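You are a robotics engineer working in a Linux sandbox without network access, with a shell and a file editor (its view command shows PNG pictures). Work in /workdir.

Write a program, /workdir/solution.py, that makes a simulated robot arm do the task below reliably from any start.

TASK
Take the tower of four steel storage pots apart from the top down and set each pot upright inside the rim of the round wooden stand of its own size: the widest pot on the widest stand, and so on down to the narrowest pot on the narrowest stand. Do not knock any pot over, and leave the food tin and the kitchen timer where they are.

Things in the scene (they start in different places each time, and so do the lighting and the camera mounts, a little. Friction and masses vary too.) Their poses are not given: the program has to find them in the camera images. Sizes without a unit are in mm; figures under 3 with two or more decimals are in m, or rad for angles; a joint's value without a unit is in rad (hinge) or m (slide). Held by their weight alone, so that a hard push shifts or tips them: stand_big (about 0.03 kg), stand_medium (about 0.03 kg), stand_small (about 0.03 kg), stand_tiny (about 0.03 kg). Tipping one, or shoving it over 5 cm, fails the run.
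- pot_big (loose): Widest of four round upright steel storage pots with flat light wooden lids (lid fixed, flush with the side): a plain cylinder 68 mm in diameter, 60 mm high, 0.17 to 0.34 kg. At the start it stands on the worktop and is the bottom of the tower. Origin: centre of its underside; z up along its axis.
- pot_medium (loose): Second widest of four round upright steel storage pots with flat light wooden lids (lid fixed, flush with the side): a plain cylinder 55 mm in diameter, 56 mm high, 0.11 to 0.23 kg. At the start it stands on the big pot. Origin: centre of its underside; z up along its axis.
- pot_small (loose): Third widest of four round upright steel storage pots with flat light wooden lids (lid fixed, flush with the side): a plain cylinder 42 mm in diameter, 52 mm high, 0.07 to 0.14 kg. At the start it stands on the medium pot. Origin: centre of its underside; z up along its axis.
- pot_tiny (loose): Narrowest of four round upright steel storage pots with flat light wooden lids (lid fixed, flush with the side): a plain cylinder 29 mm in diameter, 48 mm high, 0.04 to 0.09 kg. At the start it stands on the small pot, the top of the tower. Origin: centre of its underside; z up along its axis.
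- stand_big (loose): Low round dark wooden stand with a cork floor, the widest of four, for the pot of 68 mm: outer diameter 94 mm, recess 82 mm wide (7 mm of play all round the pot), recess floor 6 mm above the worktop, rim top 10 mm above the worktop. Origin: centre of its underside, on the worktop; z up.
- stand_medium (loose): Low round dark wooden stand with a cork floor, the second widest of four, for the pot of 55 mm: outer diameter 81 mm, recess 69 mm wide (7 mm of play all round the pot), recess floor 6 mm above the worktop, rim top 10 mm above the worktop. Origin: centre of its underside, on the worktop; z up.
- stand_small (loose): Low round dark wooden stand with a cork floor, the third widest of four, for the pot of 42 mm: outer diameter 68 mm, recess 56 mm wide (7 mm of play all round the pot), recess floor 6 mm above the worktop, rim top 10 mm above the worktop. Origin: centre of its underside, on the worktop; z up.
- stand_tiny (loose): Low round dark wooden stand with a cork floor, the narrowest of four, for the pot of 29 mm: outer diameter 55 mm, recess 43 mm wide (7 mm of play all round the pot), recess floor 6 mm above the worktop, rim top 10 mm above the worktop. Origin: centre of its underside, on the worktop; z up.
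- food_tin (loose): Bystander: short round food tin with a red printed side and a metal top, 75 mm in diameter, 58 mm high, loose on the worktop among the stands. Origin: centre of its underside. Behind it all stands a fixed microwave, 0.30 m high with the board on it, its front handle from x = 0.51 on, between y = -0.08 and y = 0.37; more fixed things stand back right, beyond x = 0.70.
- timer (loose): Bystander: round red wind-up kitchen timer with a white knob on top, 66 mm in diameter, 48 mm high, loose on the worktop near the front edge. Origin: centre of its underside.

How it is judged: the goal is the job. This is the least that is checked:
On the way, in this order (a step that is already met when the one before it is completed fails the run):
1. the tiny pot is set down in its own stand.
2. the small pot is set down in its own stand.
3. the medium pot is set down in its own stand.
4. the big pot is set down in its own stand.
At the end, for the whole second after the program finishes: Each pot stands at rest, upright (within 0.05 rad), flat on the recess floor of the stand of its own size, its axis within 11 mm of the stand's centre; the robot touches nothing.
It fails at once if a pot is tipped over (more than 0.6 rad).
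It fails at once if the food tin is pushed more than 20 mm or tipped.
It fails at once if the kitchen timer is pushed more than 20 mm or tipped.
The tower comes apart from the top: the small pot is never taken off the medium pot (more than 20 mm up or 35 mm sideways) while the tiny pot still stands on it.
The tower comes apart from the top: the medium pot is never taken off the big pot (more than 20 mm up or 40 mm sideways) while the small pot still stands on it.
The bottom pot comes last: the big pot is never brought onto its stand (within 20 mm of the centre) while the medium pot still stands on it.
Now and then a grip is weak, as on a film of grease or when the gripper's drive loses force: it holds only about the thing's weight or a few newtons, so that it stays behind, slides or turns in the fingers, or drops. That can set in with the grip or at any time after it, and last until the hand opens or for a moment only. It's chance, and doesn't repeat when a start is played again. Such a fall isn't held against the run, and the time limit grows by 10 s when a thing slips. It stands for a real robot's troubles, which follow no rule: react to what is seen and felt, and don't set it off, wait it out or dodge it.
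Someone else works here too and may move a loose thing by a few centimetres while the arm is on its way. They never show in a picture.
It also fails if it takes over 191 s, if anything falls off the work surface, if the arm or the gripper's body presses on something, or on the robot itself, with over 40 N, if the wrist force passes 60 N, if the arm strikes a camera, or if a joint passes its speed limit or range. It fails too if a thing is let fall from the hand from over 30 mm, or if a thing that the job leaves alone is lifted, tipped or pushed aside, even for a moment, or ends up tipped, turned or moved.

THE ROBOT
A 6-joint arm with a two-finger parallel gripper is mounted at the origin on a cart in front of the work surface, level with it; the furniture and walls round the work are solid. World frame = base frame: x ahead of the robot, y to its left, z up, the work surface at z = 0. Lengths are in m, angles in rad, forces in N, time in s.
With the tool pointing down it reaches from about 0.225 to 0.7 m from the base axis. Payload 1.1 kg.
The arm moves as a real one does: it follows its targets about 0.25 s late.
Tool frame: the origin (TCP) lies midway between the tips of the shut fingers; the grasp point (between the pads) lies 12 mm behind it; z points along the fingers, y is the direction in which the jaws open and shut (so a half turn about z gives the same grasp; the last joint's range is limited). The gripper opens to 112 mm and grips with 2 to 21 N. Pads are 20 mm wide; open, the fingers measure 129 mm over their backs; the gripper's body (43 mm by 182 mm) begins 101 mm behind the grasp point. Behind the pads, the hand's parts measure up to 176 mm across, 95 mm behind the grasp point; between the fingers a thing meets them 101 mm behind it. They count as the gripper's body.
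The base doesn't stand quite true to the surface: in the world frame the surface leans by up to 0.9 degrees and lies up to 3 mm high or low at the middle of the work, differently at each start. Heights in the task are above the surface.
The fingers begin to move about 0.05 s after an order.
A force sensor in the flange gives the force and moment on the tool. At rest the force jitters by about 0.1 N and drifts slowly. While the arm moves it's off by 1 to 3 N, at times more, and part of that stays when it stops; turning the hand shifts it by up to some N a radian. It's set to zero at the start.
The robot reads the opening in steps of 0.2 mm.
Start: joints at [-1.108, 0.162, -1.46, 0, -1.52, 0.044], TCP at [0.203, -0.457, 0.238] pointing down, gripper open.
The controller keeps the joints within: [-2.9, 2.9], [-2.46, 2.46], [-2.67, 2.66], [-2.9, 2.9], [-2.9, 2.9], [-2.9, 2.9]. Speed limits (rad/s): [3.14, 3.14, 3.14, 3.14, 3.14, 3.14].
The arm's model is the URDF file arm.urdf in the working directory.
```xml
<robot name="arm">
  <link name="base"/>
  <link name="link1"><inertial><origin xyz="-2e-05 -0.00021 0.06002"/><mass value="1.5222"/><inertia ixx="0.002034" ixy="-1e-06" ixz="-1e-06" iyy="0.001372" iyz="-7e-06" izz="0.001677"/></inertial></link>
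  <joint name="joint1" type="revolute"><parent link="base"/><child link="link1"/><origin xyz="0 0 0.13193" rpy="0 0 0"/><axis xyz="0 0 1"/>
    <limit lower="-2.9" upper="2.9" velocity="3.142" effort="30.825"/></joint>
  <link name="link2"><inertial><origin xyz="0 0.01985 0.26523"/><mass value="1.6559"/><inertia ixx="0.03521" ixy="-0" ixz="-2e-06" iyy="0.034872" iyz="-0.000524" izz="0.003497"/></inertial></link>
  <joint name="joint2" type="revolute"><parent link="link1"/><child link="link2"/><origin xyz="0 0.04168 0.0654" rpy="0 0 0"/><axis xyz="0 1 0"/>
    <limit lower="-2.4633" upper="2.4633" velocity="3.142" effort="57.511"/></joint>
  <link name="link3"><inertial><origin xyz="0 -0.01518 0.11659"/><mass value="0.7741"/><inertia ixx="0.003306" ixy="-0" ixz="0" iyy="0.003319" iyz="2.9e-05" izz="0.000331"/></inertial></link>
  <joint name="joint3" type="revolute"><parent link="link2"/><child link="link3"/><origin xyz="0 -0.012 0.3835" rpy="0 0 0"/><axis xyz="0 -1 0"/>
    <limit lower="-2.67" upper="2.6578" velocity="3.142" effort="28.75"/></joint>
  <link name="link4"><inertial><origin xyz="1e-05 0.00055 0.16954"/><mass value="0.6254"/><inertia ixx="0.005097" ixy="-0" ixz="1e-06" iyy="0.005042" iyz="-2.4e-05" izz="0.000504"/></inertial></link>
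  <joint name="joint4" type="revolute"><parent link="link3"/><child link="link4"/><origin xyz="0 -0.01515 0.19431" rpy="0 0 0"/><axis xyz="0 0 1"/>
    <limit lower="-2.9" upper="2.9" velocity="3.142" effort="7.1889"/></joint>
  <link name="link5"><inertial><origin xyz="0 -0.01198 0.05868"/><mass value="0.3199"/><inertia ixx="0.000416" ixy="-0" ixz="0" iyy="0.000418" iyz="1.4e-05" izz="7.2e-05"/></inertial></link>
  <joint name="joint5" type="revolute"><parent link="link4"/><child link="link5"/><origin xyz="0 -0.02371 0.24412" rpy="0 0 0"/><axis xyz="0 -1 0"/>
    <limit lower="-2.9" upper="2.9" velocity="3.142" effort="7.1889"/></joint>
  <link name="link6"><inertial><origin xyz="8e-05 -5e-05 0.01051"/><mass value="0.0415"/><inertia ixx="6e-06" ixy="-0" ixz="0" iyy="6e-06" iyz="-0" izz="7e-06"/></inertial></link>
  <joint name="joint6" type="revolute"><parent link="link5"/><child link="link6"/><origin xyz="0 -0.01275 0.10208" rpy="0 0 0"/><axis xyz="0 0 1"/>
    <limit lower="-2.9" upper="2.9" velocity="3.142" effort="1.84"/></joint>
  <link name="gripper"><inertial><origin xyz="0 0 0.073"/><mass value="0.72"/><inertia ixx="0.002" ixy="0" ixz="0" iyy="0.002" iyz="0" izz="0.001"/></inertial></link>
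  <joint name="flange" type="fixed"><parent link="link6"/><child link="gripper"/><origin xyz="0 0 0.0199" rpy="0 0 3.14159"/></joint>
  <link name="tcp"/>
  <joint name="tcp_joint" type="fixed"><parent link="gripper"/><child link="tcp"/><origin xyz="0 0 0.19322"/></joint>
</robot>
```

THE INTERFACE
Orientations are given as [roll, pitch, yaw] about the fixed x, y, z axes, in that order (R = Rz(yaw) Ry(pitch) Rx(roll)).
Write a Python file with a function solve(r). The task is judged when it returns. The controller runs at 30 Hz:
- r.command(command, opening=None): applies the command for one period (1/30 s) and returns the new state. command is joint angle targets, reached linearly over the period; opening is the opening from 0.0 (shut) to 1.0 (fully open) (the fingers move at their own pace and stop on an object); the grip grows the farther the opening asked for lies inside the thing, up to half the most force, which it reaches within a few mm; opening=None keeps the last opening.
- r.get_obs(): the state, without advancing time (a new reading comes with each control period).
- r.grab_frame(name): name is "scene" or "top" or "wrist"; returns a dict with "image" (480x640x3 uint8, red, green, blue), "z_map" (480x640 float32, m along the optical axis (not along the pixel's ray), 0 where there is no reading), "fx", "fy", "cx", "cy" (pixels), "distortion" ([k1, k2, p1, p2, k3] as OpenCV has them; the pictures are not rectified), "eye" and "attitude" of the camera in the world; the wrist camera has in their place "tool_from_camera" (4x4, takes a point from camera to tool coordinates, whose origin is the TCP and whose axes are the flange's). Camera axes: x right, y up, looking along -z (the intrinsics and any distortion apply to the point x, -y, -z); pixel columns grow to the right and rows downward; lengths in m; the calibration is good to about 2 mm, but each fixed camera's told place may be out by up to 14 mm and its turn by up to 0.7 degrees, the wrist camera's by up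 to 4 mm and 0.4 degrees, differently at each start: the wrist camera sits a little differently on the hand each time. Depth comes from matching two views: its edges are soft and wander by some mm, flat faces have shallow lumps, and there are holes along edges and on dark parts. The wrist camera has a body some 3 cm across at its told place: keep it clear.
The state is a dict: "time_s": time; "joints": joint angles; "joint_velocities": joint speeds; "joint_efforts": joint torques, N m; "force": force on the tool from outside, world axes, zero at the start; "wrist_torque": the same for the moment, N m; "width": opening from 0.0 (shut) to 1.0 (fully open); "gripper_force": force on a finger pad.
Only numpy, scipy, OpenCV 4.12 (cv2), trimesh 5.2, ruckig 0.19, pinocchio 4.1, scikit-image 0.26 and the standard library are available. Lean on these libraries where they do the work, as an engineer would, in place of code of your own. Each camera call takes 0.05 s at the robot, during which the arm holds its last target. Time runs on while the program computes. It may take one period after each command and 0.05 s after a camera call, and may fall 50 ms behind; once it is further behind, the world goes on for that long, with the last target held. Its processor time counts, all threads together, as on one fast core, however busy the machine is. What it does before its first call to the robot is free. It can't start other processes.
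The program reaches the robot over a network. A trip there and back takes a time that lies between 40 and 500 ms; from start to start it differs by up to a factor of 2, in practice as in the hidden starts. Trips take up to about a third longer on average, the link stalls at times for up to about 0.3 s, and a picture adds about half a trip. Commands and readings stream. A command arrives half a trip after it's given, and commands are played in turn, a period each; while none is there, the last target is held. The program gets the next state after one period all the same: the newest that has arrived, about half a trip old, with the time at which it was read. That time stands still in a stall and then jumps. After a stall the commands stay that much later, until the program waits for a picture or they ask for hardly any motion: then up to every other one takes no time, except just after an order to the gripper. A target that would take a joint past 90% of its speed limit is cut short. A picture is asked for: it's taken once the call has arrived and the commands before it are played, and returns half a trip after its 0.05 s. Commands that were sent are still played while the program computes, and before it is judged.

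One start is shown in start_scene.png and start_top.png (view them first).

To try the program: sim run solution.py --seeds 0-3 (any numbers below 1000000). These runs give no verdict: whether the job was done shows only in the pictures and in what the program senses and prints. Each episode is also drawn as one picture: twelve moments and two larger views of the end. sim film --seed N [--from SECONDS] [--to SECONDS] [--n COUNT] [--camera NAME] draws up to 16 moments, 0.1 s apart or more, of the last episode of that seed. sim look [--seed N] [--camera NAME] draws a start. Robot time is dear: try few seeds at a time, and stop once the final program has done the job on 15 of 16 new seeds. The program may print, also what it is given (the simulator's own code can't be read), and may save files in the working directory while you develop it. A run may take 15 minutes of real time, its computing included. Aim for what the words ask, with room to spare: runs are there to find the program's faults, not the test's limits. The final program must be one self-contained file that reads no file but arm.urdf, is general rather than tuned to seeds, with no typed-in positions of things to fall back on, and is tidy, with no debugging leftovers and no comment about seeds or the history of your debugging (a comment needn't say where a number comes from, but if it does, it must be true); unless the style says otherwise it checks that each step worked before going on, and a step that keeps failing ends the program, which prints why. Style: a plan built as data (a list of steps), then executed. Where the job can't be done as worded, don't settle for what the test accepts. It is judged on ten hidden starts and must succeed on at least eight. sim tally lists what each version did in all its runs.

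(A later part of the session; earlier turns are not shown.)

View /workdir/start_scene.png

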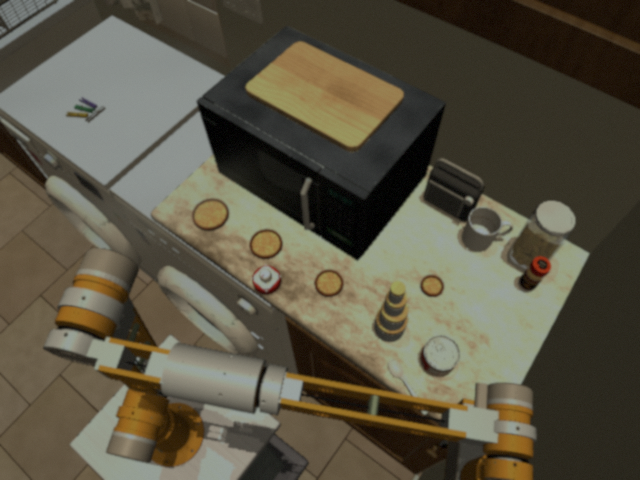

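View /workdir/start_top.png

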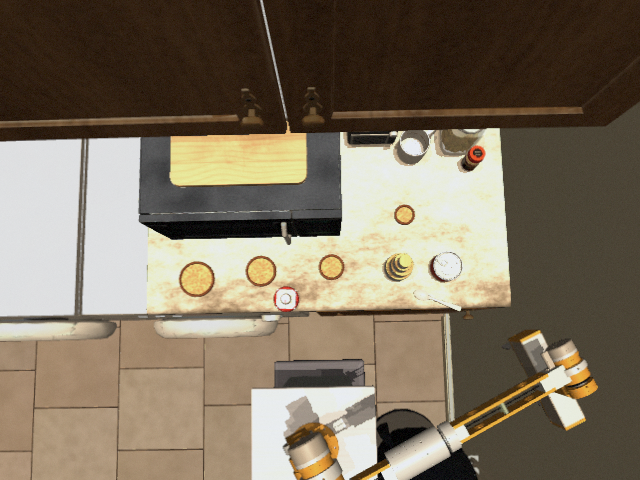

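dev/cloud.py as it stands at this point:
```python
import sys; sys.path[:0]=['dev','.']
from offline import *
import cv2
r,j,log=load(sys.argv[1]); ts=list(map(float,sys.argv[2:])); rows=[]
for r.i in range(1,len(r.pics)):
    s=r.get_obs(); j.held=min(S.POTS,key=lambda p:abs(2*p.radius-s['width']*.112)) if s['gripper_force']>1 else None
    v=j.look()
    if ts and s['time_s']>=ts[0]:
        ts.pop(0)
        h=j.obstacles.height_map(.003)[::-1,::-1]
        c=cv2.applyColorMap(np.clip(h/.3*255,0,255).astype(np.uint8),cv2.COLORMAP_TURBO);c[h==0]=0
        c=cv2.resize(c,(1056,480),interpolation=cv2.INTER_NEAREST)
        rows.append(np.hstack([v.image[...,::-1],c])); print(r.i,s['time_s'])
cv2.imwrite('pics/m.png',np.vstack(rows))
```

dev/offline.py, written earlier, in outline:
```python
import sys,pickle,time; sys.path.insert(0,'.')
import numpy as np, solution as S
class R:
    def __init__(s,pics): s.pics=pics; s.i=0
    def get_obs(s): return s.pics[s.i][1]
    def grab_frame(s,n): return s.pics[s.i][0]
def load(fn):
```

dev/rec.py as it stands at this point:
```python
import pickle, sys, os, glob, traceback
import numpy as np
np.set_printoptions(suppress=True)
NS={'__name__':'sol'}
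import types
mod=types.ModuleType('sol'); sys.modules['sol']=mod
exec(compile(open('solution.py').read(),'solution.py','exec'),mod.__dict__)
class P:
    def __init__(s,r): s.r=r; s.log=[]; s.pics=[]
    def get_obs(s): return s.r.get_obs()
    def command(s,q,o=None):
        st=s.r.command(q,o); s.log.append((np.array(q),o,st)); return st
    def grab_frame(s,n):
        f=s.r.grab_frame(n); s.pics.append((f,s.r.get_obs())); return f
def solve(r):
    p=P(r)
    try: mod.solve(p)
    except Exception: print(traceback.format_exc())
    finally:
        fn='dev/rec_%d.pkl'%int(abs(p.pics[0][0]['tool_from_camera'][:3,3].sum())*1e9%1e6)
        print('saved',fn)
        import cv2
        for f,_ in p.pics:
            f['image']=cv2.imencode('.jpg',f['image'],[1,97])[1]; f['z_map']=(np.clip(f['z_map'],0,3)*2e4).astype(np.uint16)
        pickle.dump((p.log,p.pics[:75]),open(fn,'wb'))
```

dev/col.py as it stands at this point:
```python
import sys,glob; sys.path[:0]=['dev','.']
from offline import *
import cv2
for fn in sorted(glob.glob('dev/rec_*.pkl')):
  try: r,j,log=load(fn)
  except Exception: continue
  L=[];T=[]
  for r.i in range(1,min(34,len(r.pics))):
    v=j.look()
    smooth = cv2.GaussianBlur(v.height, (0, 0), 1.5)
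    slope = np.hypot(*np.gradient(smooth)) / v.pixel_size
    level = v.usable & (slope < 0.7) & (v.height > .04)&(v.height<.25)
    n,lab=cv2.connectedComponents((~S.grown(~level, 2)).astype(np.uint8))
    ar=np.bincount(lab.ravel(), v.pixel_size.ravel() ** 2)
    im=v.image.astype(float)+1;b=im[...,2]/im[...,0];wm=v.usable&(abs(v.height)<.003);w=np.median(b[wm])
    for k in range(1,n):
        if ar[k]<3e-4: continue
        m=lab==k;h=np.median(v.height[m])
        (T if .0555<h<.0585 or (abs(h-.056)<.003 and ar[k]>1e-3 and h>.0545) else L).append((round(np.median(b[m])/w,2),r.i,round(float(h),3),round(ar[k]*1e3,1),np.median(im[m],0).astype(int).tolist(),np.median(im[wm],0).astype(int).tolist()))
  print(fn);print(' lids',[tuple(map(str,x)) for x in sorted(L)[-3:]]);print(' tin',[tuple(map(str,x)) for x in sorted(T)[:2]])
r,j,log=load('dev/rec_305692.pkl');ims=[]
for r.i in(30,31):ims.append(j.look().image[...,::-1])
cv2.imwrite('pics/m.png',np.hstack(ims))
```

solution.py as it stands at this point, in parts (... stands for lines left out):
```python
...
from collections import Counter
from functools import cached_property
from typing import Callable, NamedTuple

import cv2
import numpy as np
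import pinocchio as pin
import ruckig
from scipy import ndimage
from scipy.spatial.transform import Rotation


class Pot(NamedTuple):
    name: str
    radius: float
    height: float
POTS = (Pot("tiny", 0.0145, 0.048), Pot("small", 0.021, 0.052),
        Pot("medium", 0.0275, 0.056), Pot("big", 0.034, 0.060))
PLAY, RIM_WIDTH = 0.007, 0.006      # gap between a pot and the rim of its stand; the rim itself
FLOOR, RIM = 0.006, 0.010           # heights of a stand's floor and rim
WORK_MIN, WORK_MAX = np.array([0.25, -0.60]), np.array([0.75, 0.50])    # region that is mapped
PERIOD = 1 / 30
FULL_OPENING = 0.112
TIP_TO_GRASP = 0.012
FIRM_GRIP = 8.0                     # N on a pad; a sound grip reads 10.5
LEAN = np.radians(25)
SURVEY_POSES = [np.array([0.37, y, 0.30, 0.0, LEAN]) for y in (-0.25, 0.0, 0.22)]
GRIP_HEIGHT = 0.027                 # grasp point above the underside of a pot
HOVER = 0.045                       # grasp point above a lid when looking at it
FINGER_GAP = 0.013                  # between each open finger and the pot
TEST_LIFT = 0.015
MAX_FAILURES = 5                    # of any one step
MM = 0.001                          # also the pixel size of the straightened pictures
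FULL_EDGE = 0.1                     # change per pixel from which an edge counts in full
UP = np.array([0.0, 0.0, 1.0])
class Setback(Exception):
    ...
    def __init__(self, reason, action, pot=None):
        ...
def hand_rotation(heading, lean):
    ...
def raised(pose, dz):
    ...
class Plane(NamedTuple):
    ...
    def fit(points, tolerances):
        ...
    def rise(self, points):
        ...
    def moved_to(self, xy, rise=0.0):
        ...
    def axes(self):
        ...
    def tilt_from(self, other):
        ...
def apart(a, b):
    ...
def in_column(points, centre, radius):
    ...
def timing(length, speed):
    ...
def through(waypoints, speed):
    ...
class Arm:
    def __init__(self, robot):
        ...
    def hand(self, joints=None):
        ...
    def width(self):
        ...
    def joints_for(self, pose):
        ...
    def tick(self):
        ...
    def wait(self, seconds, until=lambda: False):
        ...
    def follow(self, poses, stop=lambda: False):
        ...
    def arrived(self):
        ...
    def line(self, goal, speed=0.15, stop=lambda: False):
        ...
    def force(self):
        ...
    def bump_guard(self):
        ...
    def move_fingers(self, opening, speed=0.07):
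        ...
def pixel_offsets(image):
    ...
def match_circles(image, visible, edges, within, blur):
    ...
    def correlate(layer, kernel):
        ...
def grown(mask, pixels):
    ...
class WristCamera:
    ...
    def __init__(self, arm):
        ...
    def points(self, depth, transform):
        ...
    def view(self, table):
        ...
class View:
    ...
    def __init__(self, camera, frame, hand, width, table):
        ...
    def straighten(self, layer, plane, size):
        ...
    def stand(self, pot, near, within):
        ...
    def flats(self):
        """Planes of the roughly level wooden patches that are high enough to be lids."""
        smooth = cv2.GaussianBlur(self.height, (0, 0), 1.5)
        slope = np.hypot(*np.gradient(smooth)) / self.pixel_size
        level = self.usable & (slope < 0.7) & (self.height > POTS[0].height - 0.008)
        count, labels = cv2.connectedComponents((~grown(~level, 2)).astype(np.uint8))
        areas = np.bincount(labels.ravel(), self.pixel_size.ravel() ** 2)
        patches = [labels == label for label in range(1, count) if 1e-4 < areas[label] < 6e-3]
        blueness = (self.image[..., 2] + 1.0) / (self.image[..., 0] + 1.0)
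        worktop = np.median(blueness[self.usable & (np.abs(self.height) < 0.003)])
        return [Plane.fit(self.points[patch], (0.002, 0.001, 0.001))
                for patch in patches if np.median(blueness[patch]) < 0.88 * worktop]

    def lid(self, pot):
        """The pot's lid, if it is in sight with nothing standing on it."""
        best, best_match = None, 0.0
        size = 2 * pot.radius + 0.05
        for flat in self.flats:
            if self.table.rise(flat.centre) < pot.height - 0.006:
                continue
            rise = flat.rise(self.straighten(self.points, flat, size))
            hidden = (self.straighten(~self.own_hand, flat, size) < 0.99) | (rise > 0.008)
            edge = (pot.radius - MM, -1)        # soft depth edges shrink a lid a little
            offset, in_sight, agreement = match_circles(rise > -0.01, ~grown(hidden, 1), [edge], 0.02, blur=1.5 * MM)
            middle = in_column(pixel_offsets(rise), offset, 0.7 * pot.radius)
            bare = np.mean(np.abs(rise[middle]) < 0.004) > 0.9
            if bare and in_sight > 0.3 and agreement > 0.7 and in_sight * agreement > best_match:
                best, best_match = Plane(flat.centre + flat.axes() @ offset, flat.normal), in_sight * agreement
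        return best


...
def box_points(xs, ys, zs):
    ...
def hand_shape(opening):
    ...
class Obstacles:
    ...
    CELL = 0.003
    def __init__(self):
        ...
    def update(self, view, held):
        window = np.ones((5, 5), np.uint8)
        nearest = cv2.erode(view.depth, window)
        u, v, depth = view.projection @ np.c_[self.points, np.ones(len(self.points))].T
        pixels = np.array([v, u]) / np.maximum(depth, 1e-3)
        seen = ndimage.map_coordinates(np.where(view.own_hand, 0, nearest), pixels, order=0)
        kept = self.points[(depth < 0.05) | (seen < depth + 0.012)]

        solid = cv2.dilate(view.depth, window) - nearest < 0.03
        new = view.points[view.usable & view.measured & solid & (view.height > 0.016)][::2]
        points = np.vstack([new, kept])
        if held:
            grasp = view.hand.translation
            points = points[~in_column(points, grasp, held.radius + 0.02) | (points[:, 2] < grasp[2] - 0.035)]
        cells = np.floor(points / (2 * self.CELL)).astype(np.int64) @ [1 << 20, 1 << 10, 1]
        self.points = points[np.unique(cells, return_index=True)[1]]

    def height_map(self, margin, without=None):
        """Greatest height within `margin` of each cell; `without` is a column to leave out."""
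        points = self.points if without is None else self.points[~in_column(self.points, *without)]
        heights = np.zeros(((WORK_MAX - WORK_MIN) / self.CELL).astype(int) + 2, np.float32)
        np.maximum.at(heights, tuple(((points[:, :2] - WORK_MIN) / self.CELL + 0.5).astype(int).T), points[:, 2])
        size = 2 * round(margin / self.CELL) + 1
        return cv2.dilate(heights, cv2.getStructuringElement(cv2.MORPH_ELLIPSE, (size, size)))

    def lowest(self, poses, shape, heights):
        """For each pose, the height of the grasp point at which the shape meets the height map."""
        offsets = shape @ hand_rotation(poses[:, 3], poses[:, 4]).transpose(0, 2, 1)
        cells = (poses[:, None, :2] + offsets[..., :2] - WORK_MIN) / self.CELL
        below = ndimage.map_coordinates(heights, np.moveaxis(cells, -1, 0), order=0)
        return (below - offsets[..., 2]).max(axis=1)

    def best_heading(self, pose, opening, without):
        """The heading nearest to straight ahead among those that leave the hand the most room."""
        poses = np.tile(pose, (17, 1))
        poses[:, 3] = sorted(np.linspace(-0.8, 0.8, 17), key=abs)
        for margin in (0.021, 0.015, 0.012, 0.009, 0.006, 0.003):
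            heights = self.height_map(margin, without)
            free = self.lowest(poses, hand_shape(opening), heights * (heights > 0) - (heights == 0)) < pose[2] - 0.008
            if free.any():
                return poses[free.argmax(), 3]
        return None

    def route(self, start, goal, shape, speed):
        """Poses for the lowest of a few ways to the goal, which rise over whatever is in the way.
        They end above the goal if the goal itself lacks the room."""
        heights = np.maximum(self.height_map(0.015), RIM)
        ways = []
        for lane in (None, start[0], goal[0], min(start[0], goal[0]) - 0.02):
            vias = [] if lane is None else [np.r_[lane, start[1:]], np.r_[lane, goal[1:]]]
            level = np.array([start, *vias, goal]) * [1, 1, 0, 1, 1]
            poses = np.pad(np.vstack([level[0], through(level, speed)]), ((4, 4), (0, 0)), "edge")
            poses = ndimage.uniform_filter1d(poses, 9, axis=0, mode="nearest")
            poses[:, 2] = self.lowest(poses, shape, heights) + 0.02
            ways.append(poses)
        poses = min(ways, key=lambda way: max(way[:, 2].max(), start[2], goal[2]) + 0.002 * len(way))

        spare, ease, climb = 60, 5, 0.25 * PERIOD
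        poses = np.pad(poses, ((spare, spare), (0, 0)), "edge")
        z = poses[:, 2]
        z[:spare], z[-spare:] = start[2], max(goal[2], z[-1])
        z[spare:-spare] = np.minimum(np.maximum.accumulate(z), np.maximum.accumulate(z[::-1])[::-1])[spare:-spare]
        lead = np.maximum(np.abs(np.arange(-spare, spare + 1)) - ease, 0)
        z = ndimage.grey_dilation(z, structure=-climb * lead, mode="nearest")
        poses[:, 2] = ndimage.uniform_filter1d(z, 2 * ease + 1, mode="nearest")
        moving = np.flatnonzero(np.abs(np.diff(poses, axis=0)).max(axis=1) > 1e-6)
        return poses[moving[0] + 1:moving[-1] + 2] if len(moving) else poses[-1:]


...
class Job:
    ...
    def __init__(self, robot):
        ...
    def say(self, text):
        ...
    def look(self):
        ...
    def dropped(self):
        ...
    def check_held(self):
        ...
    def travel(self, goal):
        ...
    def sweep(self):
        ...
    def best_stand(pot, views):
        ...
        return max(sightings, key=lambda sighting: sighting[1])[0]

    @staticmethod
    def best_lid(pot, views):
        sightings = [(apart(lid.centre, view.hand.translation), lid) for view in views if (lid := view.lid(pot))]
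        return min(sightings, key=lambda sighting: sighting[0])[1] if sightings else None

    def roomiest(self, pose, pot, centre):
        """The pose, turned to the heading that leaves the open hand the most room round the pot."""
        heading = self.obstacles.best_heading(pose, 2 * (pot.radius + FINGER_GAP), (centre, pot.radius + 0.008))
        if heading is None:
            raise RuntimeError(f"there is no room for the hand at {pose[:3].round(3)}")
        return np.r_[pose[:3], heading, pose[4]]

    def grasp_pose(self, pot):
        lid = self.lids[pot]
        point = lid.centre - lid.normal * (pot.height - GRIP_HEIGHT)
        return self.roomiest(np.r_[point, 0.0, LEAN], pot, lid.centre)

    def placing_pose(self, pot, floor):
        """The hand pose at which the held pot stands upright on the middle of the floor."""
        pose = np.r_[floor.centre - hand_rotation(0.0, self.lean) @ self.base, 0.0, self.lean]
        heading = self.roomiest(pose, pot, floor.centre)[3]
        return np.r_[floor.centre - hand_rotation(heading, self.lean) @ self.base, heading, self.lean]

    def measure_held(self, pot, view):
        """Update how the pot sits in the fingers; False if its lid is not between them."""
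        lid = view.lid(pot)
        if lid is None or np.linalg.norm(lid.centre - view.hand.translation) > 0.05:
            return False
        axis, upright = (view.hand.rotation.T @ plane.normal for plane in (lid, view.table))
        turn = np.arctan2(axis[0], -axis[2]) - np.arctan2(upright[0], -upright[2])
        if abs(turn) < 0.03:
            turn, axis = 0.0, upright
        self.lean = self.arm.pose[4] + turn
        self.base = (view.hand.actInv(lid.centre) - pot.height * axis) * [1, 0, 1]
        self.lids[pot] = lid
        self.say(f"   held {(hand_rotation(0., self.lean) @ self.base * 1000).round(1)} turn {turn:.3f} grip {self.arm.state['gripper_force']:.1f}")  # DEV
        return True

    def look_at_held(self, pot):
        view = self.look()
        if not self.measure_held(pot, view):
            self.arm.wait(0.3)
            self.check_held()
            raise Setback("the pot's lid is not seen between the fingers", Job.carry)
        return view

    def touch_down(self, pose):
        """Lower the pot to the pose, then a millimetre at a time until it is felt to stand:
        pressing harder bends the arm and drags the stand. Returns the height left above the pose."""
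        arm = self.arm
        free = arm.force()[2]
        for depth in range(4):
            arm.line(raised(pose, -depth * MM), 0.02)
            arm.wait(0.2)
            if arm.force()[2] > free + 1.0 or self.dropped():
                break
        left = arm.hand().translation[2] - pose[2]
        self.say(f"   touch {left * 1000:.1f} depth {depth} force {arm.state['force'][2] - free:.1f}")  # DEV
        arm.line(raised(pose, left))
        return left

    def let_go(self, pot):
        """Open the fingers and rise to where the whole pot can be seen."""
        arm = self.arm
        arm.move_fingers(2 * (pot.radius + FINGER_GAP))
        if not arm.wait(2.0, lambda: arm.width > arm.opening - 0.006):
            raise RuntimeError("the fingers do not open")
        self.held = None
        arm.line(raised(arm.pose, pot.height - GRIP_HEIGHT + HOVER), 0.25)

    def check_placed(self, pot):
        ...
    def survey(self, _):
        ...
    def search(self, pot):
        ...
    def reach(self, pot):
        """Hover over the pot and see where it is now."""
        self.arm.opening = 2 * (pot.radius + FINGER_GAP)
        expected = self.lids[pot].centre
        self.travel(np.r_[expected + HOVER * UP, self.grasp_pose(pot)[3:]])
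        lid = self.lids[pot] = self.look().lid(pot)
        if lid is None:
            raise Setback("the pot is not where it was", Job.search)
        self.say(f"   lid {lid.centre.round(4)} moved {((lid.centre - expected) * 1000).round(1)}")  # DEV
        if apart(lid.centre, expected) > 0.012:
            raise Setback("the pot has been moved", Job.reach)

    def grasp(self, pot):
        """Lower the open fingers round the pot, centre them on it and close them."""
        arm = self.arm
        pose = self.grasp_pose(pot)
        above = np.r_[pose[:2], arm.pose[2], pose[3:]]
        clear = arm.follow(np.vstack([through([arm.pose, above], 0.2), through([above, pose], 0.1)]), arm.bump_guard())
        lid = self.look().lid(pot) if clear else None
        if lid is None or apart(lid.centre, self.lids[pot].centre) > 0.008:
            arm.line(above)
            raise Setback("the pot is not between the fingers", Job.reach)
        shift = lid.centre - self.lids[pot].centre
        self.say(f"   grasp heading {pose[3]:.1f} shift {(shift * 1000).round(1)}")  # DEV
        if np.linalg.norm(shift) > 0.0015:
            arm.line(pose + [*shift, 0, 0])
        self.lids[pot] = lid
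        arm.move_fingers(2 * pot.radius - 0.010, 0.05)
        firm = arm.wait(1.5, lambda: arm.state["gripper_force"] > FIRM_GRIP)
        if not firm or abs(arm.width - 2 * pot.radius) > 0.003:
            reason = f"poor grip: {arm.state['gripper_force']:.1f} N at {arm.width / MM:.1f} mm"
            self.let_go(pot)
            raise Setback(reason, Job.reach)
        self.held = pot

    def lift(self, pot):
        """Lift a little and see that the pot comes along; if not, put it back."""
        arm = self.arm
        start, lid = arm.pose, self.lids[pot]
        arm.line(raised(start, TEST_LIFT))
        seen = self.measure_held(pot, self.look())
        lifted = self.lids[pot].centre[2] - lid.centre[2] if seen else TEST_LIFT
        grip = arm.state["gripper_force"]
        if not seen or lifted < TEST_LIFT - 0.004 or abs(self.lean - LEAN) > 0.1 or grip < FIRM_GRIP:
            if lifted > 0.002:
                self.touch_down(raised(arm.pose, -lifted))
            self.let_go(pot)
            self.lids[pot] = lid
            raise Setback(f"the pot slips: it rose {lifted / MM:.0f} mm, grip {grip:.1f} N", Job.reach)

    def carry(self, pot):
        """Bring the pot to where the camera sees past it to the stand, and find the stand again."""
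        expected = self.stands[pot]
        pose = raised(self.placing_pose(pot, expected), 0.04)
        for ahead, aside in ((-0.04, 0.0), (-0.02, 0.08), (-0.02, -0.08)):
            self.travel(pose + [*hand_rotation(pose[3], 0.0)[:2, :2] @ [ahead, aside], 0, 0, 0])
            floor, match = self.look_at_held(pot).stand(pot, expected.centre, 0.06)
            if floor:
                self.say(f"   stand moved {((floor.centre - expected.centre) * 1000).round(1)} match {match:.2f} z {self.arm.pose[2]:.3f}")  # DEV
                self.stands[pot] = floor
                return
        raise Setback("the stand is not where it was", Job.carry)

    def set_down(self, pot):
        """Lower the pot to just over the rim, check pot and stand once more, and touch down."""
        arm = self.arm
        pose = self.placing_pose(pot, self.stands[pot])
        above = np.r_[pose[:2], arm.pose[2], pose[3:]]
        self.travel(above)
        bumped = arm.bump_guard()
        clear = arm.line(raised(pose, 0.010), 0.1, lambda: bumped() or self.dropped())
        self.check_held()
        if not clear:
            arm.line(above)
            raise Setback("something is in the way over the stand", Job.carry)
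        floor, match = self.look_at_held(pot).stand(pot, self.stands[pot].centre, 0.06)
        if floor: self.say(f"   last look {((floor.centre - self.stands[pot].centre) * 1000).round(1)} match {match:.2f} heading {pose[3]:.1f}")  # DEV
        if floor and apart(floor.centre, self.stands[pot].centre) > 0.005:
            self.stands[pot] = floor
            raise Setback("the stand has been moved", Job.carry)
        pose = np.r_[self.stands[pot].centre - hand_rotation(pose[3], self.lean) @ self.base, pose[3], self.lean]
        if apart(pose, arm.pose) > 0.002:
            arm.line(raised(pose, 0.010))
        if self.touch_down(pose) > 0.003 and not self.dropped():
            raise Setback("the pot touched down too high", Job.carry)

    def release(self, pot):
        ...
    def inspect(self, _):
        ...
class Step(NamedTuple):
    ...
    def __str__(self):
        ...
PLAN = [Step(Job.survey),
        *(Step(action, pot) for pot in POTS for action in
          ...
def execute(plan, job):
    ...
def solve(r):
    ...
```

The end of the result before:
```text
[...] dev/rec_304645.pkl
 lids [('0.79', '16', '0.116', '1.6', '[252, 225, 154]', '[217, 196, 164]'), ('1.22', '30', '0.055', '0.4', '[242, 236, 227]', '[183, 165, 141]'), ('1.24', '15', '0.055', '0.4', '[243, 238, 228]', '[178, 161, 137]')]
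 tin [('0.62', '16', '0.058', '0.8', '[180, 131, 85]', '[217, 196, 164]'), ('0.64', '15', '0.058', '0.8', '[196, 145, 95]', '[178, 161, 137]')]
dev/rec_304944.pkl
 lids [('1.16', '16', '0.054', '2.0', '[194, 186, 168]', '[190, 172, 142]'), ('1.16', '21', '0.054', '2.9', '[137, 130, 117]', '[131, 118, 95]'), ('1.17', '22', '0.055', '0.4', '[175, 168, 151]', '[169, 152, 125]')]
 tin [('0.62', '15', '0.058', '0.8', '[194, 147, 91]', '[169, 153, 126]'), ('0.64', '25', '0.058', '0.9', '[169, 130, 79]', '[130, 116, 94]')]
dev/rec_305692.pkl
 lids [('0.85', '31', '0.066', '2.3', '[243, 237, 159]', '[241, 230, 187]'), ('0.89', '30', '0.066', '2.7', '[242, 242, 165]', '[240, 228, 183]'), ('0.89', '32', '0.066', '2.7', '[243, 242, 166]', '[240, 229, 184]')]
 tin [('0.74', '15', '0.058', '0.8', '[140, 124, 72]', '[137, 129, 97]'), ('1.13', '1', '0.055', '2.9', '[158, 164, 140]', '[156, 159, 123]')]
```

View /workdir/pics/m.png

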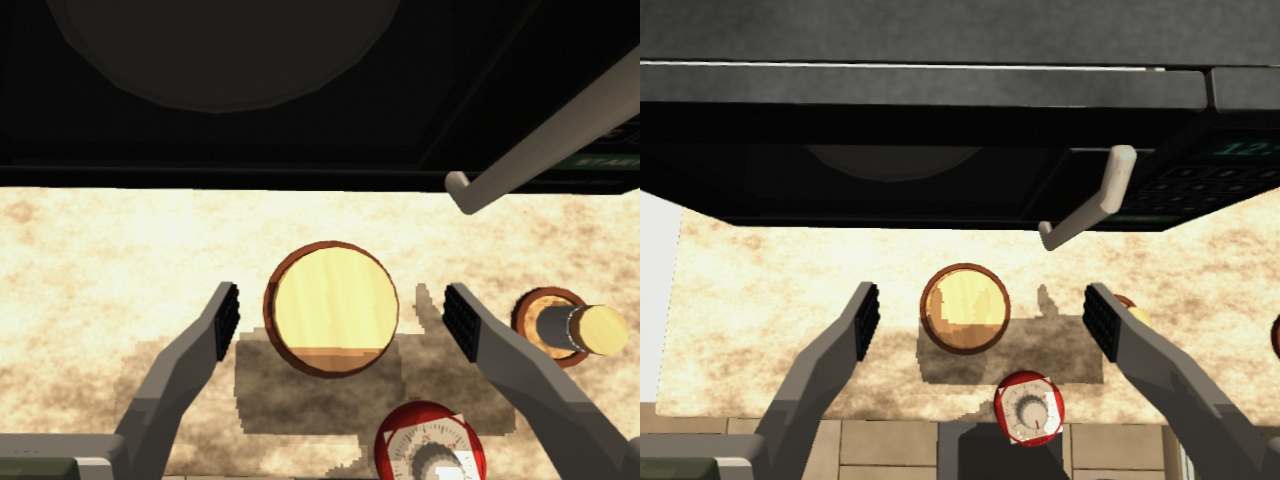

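```bash
cd /workdir; python - <<'E'
exec(open('dev/ed.py').read())
rep("< 0.88 * worktop]","< 1.02 * worktop]")
rep("""roughly level wooden patches that are high enough to be lids.\"\"\"""","""roughly level patches that may be lids: high enough, and (being wood, not
        metal) no bluer than the worktop.\"\"\"""")
rep("pot.height - 0.006:","pot.height - 0.003:")
rep("from scipy.spatial.transform","from scipy.spatial import KDTree\nfrom scipy.spatial.transform")
rep("solid = cv2.dilate(view.depth, window) - nearest < 0.03","solid = cv2.dilate(view.depth, window) - nearest < 14 * view.pixel_size")
rep("""        self.points = points[np.unique(cells, return_index=True)[1]]
""","""        points = points[np.unique(cells, return_index=True)[1]]
        self.points = points[KDTree(points).query_ball_point(points, 0.01, return_length=True) > 4]
""")
rep("heights = np.zeros(((WORK_MAX - WORK_MIN) / self.CELL).astype(int) + 2, np.float32)","heights = np.full(((WORK_MAX - WORK_MIN) / self.CELL).astype(int) + 2, -1, np.float32)")
between("    def best_heading(","    def route(",'''    def best_heading(self, pose, pot, centre):
        """The heading nearest to straight ahead among those that leave the open hand the most room
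        round the pot at `centre`, and whether there is room at all."""
        poses = np.tile(pose, (17, 1))
        poses[:, 3] = sorted(np.linspace(-0.8, 0.8, 17), key=abs)
        shape = hand_shape(2 * (pot.radius + FINGER_GAP))
        for margin in (0.018, 0.015, 0.012, 0.009, 0.006, 0.003):
            heights = self.height_map(margin, without=(centre, pot.radius + FINGER_GAP))
            free = self.lowest(poses, shape, heights) < pose[2] - 0.008
            if free.any():
                self.margin = margin  # DEV
                return poses[free.argmax(), 3], True
        return 0.0, False

''')
rep("below = ndimage.map_coordinates(heights, np.moveaxis(cells, -1, 0), order=0)","below = ndimage.map_coordinates(heights, np.moveaxis(cells, -1, 0), order=0, cval=-1)")
between("    def roomiest(","    def measure_held(",'''    def grasp_pose(self, pot):
        """The hand pose for grasping the pot, and whether the hand has room there."""
        lid = self.lids[pot]
        pose = np.r_[lid.centre - lid.normal * (pot.height - GRIP_HEIGHT), 0.0, LEAN]
        pose[3], room = self.obstacles.best_heading(pose, pot, lid.centre)
        return pose, room

    def standing_pose(self, pot, heading):
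        """The hand pose at which the held pot stands upright in the middle of its stand."""
        return np.r_[self.stands[pot].centre - hand_rotation(heading, self.lean) @ self.base, heading, self.lean]

    def placing_pose(self, pot):
        """The standing pose with the best heading, and whether the hand has room there."""
        heading, room = self.obstacles.best_heading(self.standing_pose(pot, 0.0), pot, self.stands[pot].centre)
        return self.standing_pose(pot, heading), room

''')
between("    def touch_down(self","    def let_go",'''    def touch_down(self, pose):
        """Lower the pot to about the pose, creeping at the end until it is felt to stand: pressing
        harder bends the arm and drags the stand. Returns the height that is left above the pose."""
        arm = self.arm
        arm.line(raised(pose, 0.0015), 0.03)
        arm.wait(0.2)
        free = arm.force()[2]
        arm.line(raised(pose, -0.003), 0.002, lambda: arm.state["force"][2] > free + 0.8 or self.dropped())
        left = arm.hand().translation[2] - pose[2]
        self.say(f"   touch {left * 1000:.1f} force {arm.state['force'][2] - free:.1f}")  # DEV
        arm.line(raised(pose, left))
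        return left

''')
rep("self.grasp_pose(pot)[3:]","self.grasp_pose(pot)[0][3:]")
rep('''        pose = self.grasp_pose(pot)
''','''        pose, room = self.grasp_pose(pot)
        if not room:
            raise Setback("the fingers have no room beside the pot", Job.reach)
''')
rep("grasp heading {pose[3]:.1f}","grasp margin {self.obstacles.margin} heading {pose[3]:.1f}")
rep(" or abs(self.lean - LEAN) > 0.1 or"," or")
rep("raised(self.placing_pose(pot, expected), 0.04)","raised(self.placing_pose(pot)[0], 0.04)")
rep('''        pose = self.placing_pose(pot, self.stands[pot])
''','''        pose, room = self.placing_pose(pot)
        if not room:
            raise Setback("the fingers have no room beside the stand", Job.carry)
        self.say(f"   place margin {self.obstacles.margin} heading {pose[3]:.1f}")  # DEV
''')
rep("pose = np.r_[self.stands[pot].centre - hand_rotation(pose[3], self.lean) @ self.base, pose[3], self.lean]","pose = self.standing_pose(pot, pose[3])")
save()
E
python dev/cloud.py dev/rec_299323.pkl 7.5 53 70; python - <<'E'
import sys,glob; sys.path[:0]=['dev','.']
from offline import *
import pickle
for fn in sorted(glob.glob('dev/rec_*.pkl')):
    try: log=pickle.load(open(fn,'rb'))[0]
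    except Exception: continue
    g=np.array([[s['time_s'],s['gripper_force'],s['width']*112,o*112] for q,o,s in log])
    k=(g[:,1]>.5)&(g[:,1]<10)&(g[:,2]-g[:,3]>8)
    print(fn,k.sum(),g[k][:,:2].round(1).tolist()[:14])
E
```

View /workdir/pics/m.png

```text
3 8.4417
17 54.7083
21 70.8167
dev/rec_299276.pkl 13 [[15.0, 0.6], [32.6, 2.4], [33.0, 7.2], [33.0, 6.3], [33.1, 5.9], [33.1, 5.9], [33.1, 5.9], [33.2, 5.9], [33.2, 5.9], [33.2, 5.9], [33.3, 5.9], [74.3, 3.0], [126.1, 5.0]]
dev/rec_299323.pkl 1 [[55.7, 9.5]]
dev/rec_300354.pkl 1 [[69.6, 7.3]]
dev/rec_300697.pkl 0 []
dev/rec_300932.pkl 0 []
dev/rec_300974.pkl 2 [[14.8, 8.8], [76.3, 0.6]]
dev/rec_304053.pkl 1 [[79.1, 0.7]]
dev/rec_304645.pkl 2 [[13.1, 3.2], [51.0, 4.4]]
dev/rec_304944.pkl 2 [[74.2, 7.6], [100.7, 6.5]]
dev/rec_305692.pkl 0 []
```

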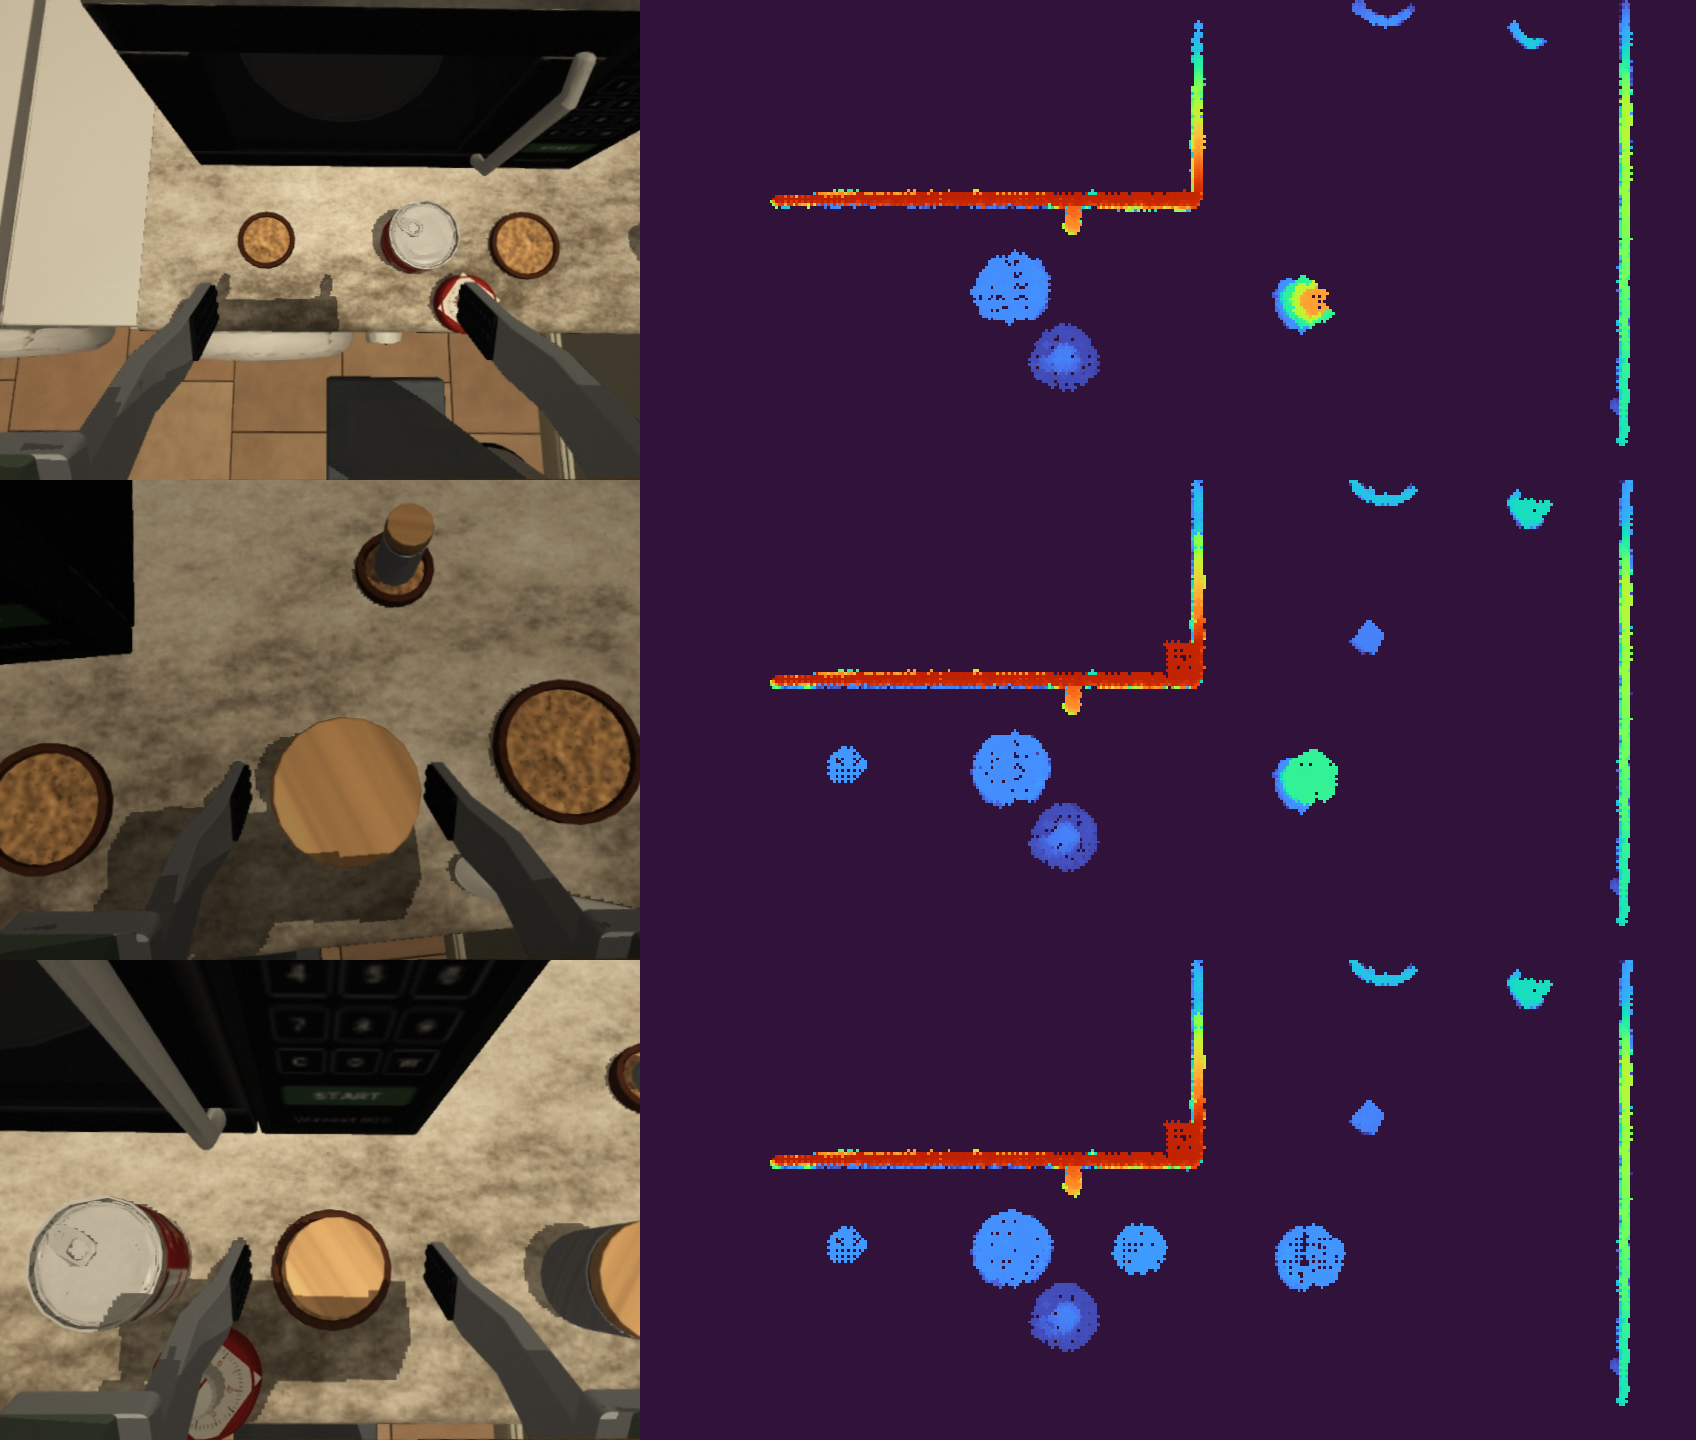

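```bash
cd /workdir; rm dev/rec_*.pkl; sed -i 's/held.radius + 0.02) |/held.radius + 0.01) |/' solution.py; sim run dev/rec.py --seeds 8,10,12-15 > dev/out.txt; cat > dev/brief.sh <<'E'
grep -vE "held \[ *-?[01]\.[0-9 ]* +-?0\. +-2[67]\.[0-9 ]*\] turn 0.000 grip 10.5|last look|  lid |  stand [tsb]|  stand me|margin 0.018 heading -?0.0|printed|drawn" dev/out.txt
E
sh dev/brief.sh
```

```text
seed 8: ran (99.57 s, 3.13 s of it while the program computed)
  peaks (forces smoothed over 0.04 s; joint_speed as a share of its limit): {'wrist_N': 4.05, 'joint_speed': 0.57}; upsets: ['stand_tiny was moved 16 mm at 18.0 s']
      19.5 s     stand moved [ 9.7 13.3 -0.4] match 0.82 z 0.074
      24.9 s     touch 0.3 force 1.0
      27.9 s  tiny pot: 1.3 mm off centre, -0.0 mm high, tilt 0.005
      39.3 s     stand moved [-0.5  0.  -0.1] match 0.56 z 0.074
      45.0 s     touch 0.2 force 1.1
      48.0 s  small pot: 0.3 mm off centre, +0.0 mm high, tilt 0.008
      60.6 s     stand moved [1.5 1.  0.7] match 0.51 z 0.072
      66.1 s     touch 0.3 force 0.9
      69.1 s  medium pot: 0.8 mm off centre, -0.0 mm high, tilt 0.002
      80.6 s     stand moved [-1.7  2.3  0.2] match 0.40 z 0.088
      86.6 s     touch -0.0 force 1.1
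      89.9 s  big pot: 0.2 mm off centre, -0.0 mm high, tilt 0.000
      93.2 s  medium pot: 0.6 mm off centre, -0.0 mm high, tilt 0.003
      95.5 s  small pot: 0.1 mm off centre, -0.0 mm high, tilt 0.003
      97.9 s  tiny pot: 0.8 mm off centre, -0.0 mm high, tilt 0.006
      97.9 s  done: each pot stands in its own stand
    saved dev/rec_305692.pkl
seed 10: ran (98.67 s, 3.17 s of it while the program computed)
  peaks (forces smoothed over 0.04 s; joint_speed as a share of its limit): {'wrist_N': 2.61, 'joint_speed': 0.54}
      20.5 s     stand moved [ 1.  -0.2  1.6] match 0.71 z 0.072
      26.5 s     touch 0.7 force 1.1
      29.6 s  tiny pot: 0.4 mm off centre, +0.1 mm high, tilt 0.019
      40.9 s     stand moved [-1.5 -0.5  0.6] match 0.60 z 0.073
      46.4 s     touch 0.5 force 0.8
      49.5 s  small pot: 0.5 mm off centre, +0.2 mm high, tilt 0.004
      60.7 s     stand moved [-0.5 -0.5  0.9] match 0.51 z 0.072
      66.2 s     touch 0.7 force 0.9
      69.3 s  medium pot: 0.2 mm off centre, +0.3 mm high, tilt 0.005
      79.7 s     stand moved [ 1.  -2.   1.8] match 0.46 z 0.072
      85.6 s     touch 0.6 force 1.0
      88.8 s  big pot: 0.4 mm off centre, +0.3 mm high, tilt 0.001
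      91.2 s  tiny pot: 0.7 mm off centre, +0.2 mm high, tilt 0.012
      94.3 s  medium pot: 0.4 mm off centre, +0.2 mm high, tilt 0.002
      97.1 s  small pot: 0.2 mm off centre, +0.2 mm high, tilt 0.007
      97.1 s  done: each pot stands in its own stand
    saved dev/rec_299323.pkl
seed 12: ran (96.93 s, 3.16 s of it while the program computed)
  peaks (forces smoothed over 0.04 s; joint_speed as a share of its limit): {'wrist_N': 4.48, 'joint_speed': 0.55}
      18.9 s     stand moved [-1.   0.   0.2] match 0.69 z 0.074
      24.2 s     touch 0.6 force 0.8
      27.1 s  tiny pot: 0.3 mm off centre, +0.2 mm high, tilt 0.010
      39.3 s     stand moved [ 1.5 -1.5  1.8] match 0.62 z 0.076
      44.4 s     touch 0.7 force 0.8
      47.3 s  small pot: 1.1 mm off centre, +0.2 mm high, tilt 0.001
      59.1 s     stand moved [ 0.5 -0.5  0.9] match 0.51 z 0.075
      64.2 s     touch 0.8 force 0.9
      67.1 s  medium pot: 0.6 mm off centre, +0.2 mm high, tilt 0.002
      79.8 s     stand moved [1.  0.2 1.7] match 0.47 z 0.077
      85.2 s     touch 0.6 force 0.8
      88.2 s  big pot: 1.3 mm off centre, +0.2 mm high, tilt 0.001
      90.4 s  small pot: 1.0 mm off centre, +0.2 mm high, tilt 0.004
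      93.1 s  medium pot: 0.5 mm off centre, +0.3 mm high, tilt 0.000
      95.3 s  tiny pot: 0.5 mm off centre, +0.2 mm high, tilt 0.022
      95.3 s  done: each pot stands in its own stand
    saved dev/rec_302075.pkl
seed 13: ran (31.28 s, 1.01 s of it while the program computed)
  peaks (forces smoothed over 0.04 s; joint_speed as a share of its limit): {'wrist_N': 1.11, 'joint_speed': 0.41}
       8.0 s  survey: the top of the tower is not seen
      13.3 s  survey: the top of the tower is not seen
      18.7 s  survey: the top of the tower is not seen
      24.3 s  survey: the top of the tower is not seen
      29.8 s  survey: the top of the tower is not seen
    Stopped: survey keeps failing: the top of the tower is not seen
    saved dev/rec_302648.pkl
seed 14: ran (92.6 s, 2.98 s of it while the program computed)
  peaks (forces smoothed over 0.04 s; joint_speed as a share of its limit): {'wrist_N': 3.46, 'joint_speed': 0.56}
      19.1 s     stand moved [ 1.5 -1.5  1.1] match 0.70 z 0.073
      24.5 s     touch 0.4 force 0.9
      27.4 s  tiny pot: 0.4 mm off centre, +0.1 mm high, tilt 0.021
      37.7 s     stand moved [0.5 0.  0.7] match 0.59 z 0.073
      42.1 s     touch 2.1 force 0.8
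      45.0 s  small pot: 0.9 mm off centre, +0.1 mm high, tilt 0.008
      55.5 s     stand moved [-2.5  1.  -0.2] match 0.49 z 0.072
      61.4 s     touch 0.2 force 0.8
      64.3 s  medium pot: 1.6 mm off centre, +0.1 mm high, tilt 0.003
      74.5 s     stand moved [-0.7 -1.3 -0. ] match 0.44 z 0.073
      80.0 s     touch 0.4 force 1.0
      82.9 s  big pot: 0.9 mm off centre, +0.1 mm high, tilt 0.002
      85.2 s  tiny pot: 0.1 mm off centre, +0.1 mm high, tilt 0.023
      87.4 s  small pot: 0.9 mm off centre, +0.1 mm high, tilt 0.008
      91.0 s  medium pot: 0.7 mm off centre, +0.1 mm high, tilt 0.002
      91.0 s  done: each pot stands in its own stand
    saved dev/rec_300702.pkl
seed 15: ran (95.53 s, 2.74 s of it while the program computed)
  peaks (forces smoothed over 0.04 s; joint_speed as a share of its limit): {'wrist_N': 3.49, 'joint_speed': 0.55}
      19.8 s     stand moved [4.  0.2 2.1] match 0.71 z 0.072
      25.6 s     touch 0.5 force 0.9
      28.6 s  tiny pot: 0.5 mm off centre, +0.0 mm high, tilt 0.027
      39.7 s     stand moved [1.5 0.5 0. ] match 0.57 z 0.072
      45.1 s     touch 0.5 force 0.9
      48.1 s  small pot: 1.3 mm off centre, +0.0 mm high, tilt 0.010
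      58.1 s     stand moved [-0.5  0.  -0.2] match 0.50 z 0.077
      63.6 s     touch 0.4 force 0.9
      66.6 s  medium pot: 1.3 mm off centre, +0.1 mm high, tilt 0.002
      76.7 s     stand moved [ 0.5 -0.5  0.4] match 0.41 z 0.088
      82.2 s     touch 0.5 force 1.0
      85.3 s  big pot: 0.6 mm off centre, +0.0 mm high, tilt 0.001
      88.3 s  tiny pot: 0.8 mm off centre, +0.1 mm high, tilt 0.021
      90.7 s  small pot: 1.0 mm off centre, +0.0 mm high, tilt 0.005
      93.9 s  medium pot: 0.7 mm off centre, +0.1 mm high, tilt 0.003
      93.9 s  done: each pot stands in its own stand
    saved dev/rec_303099.pkl
6 run
```

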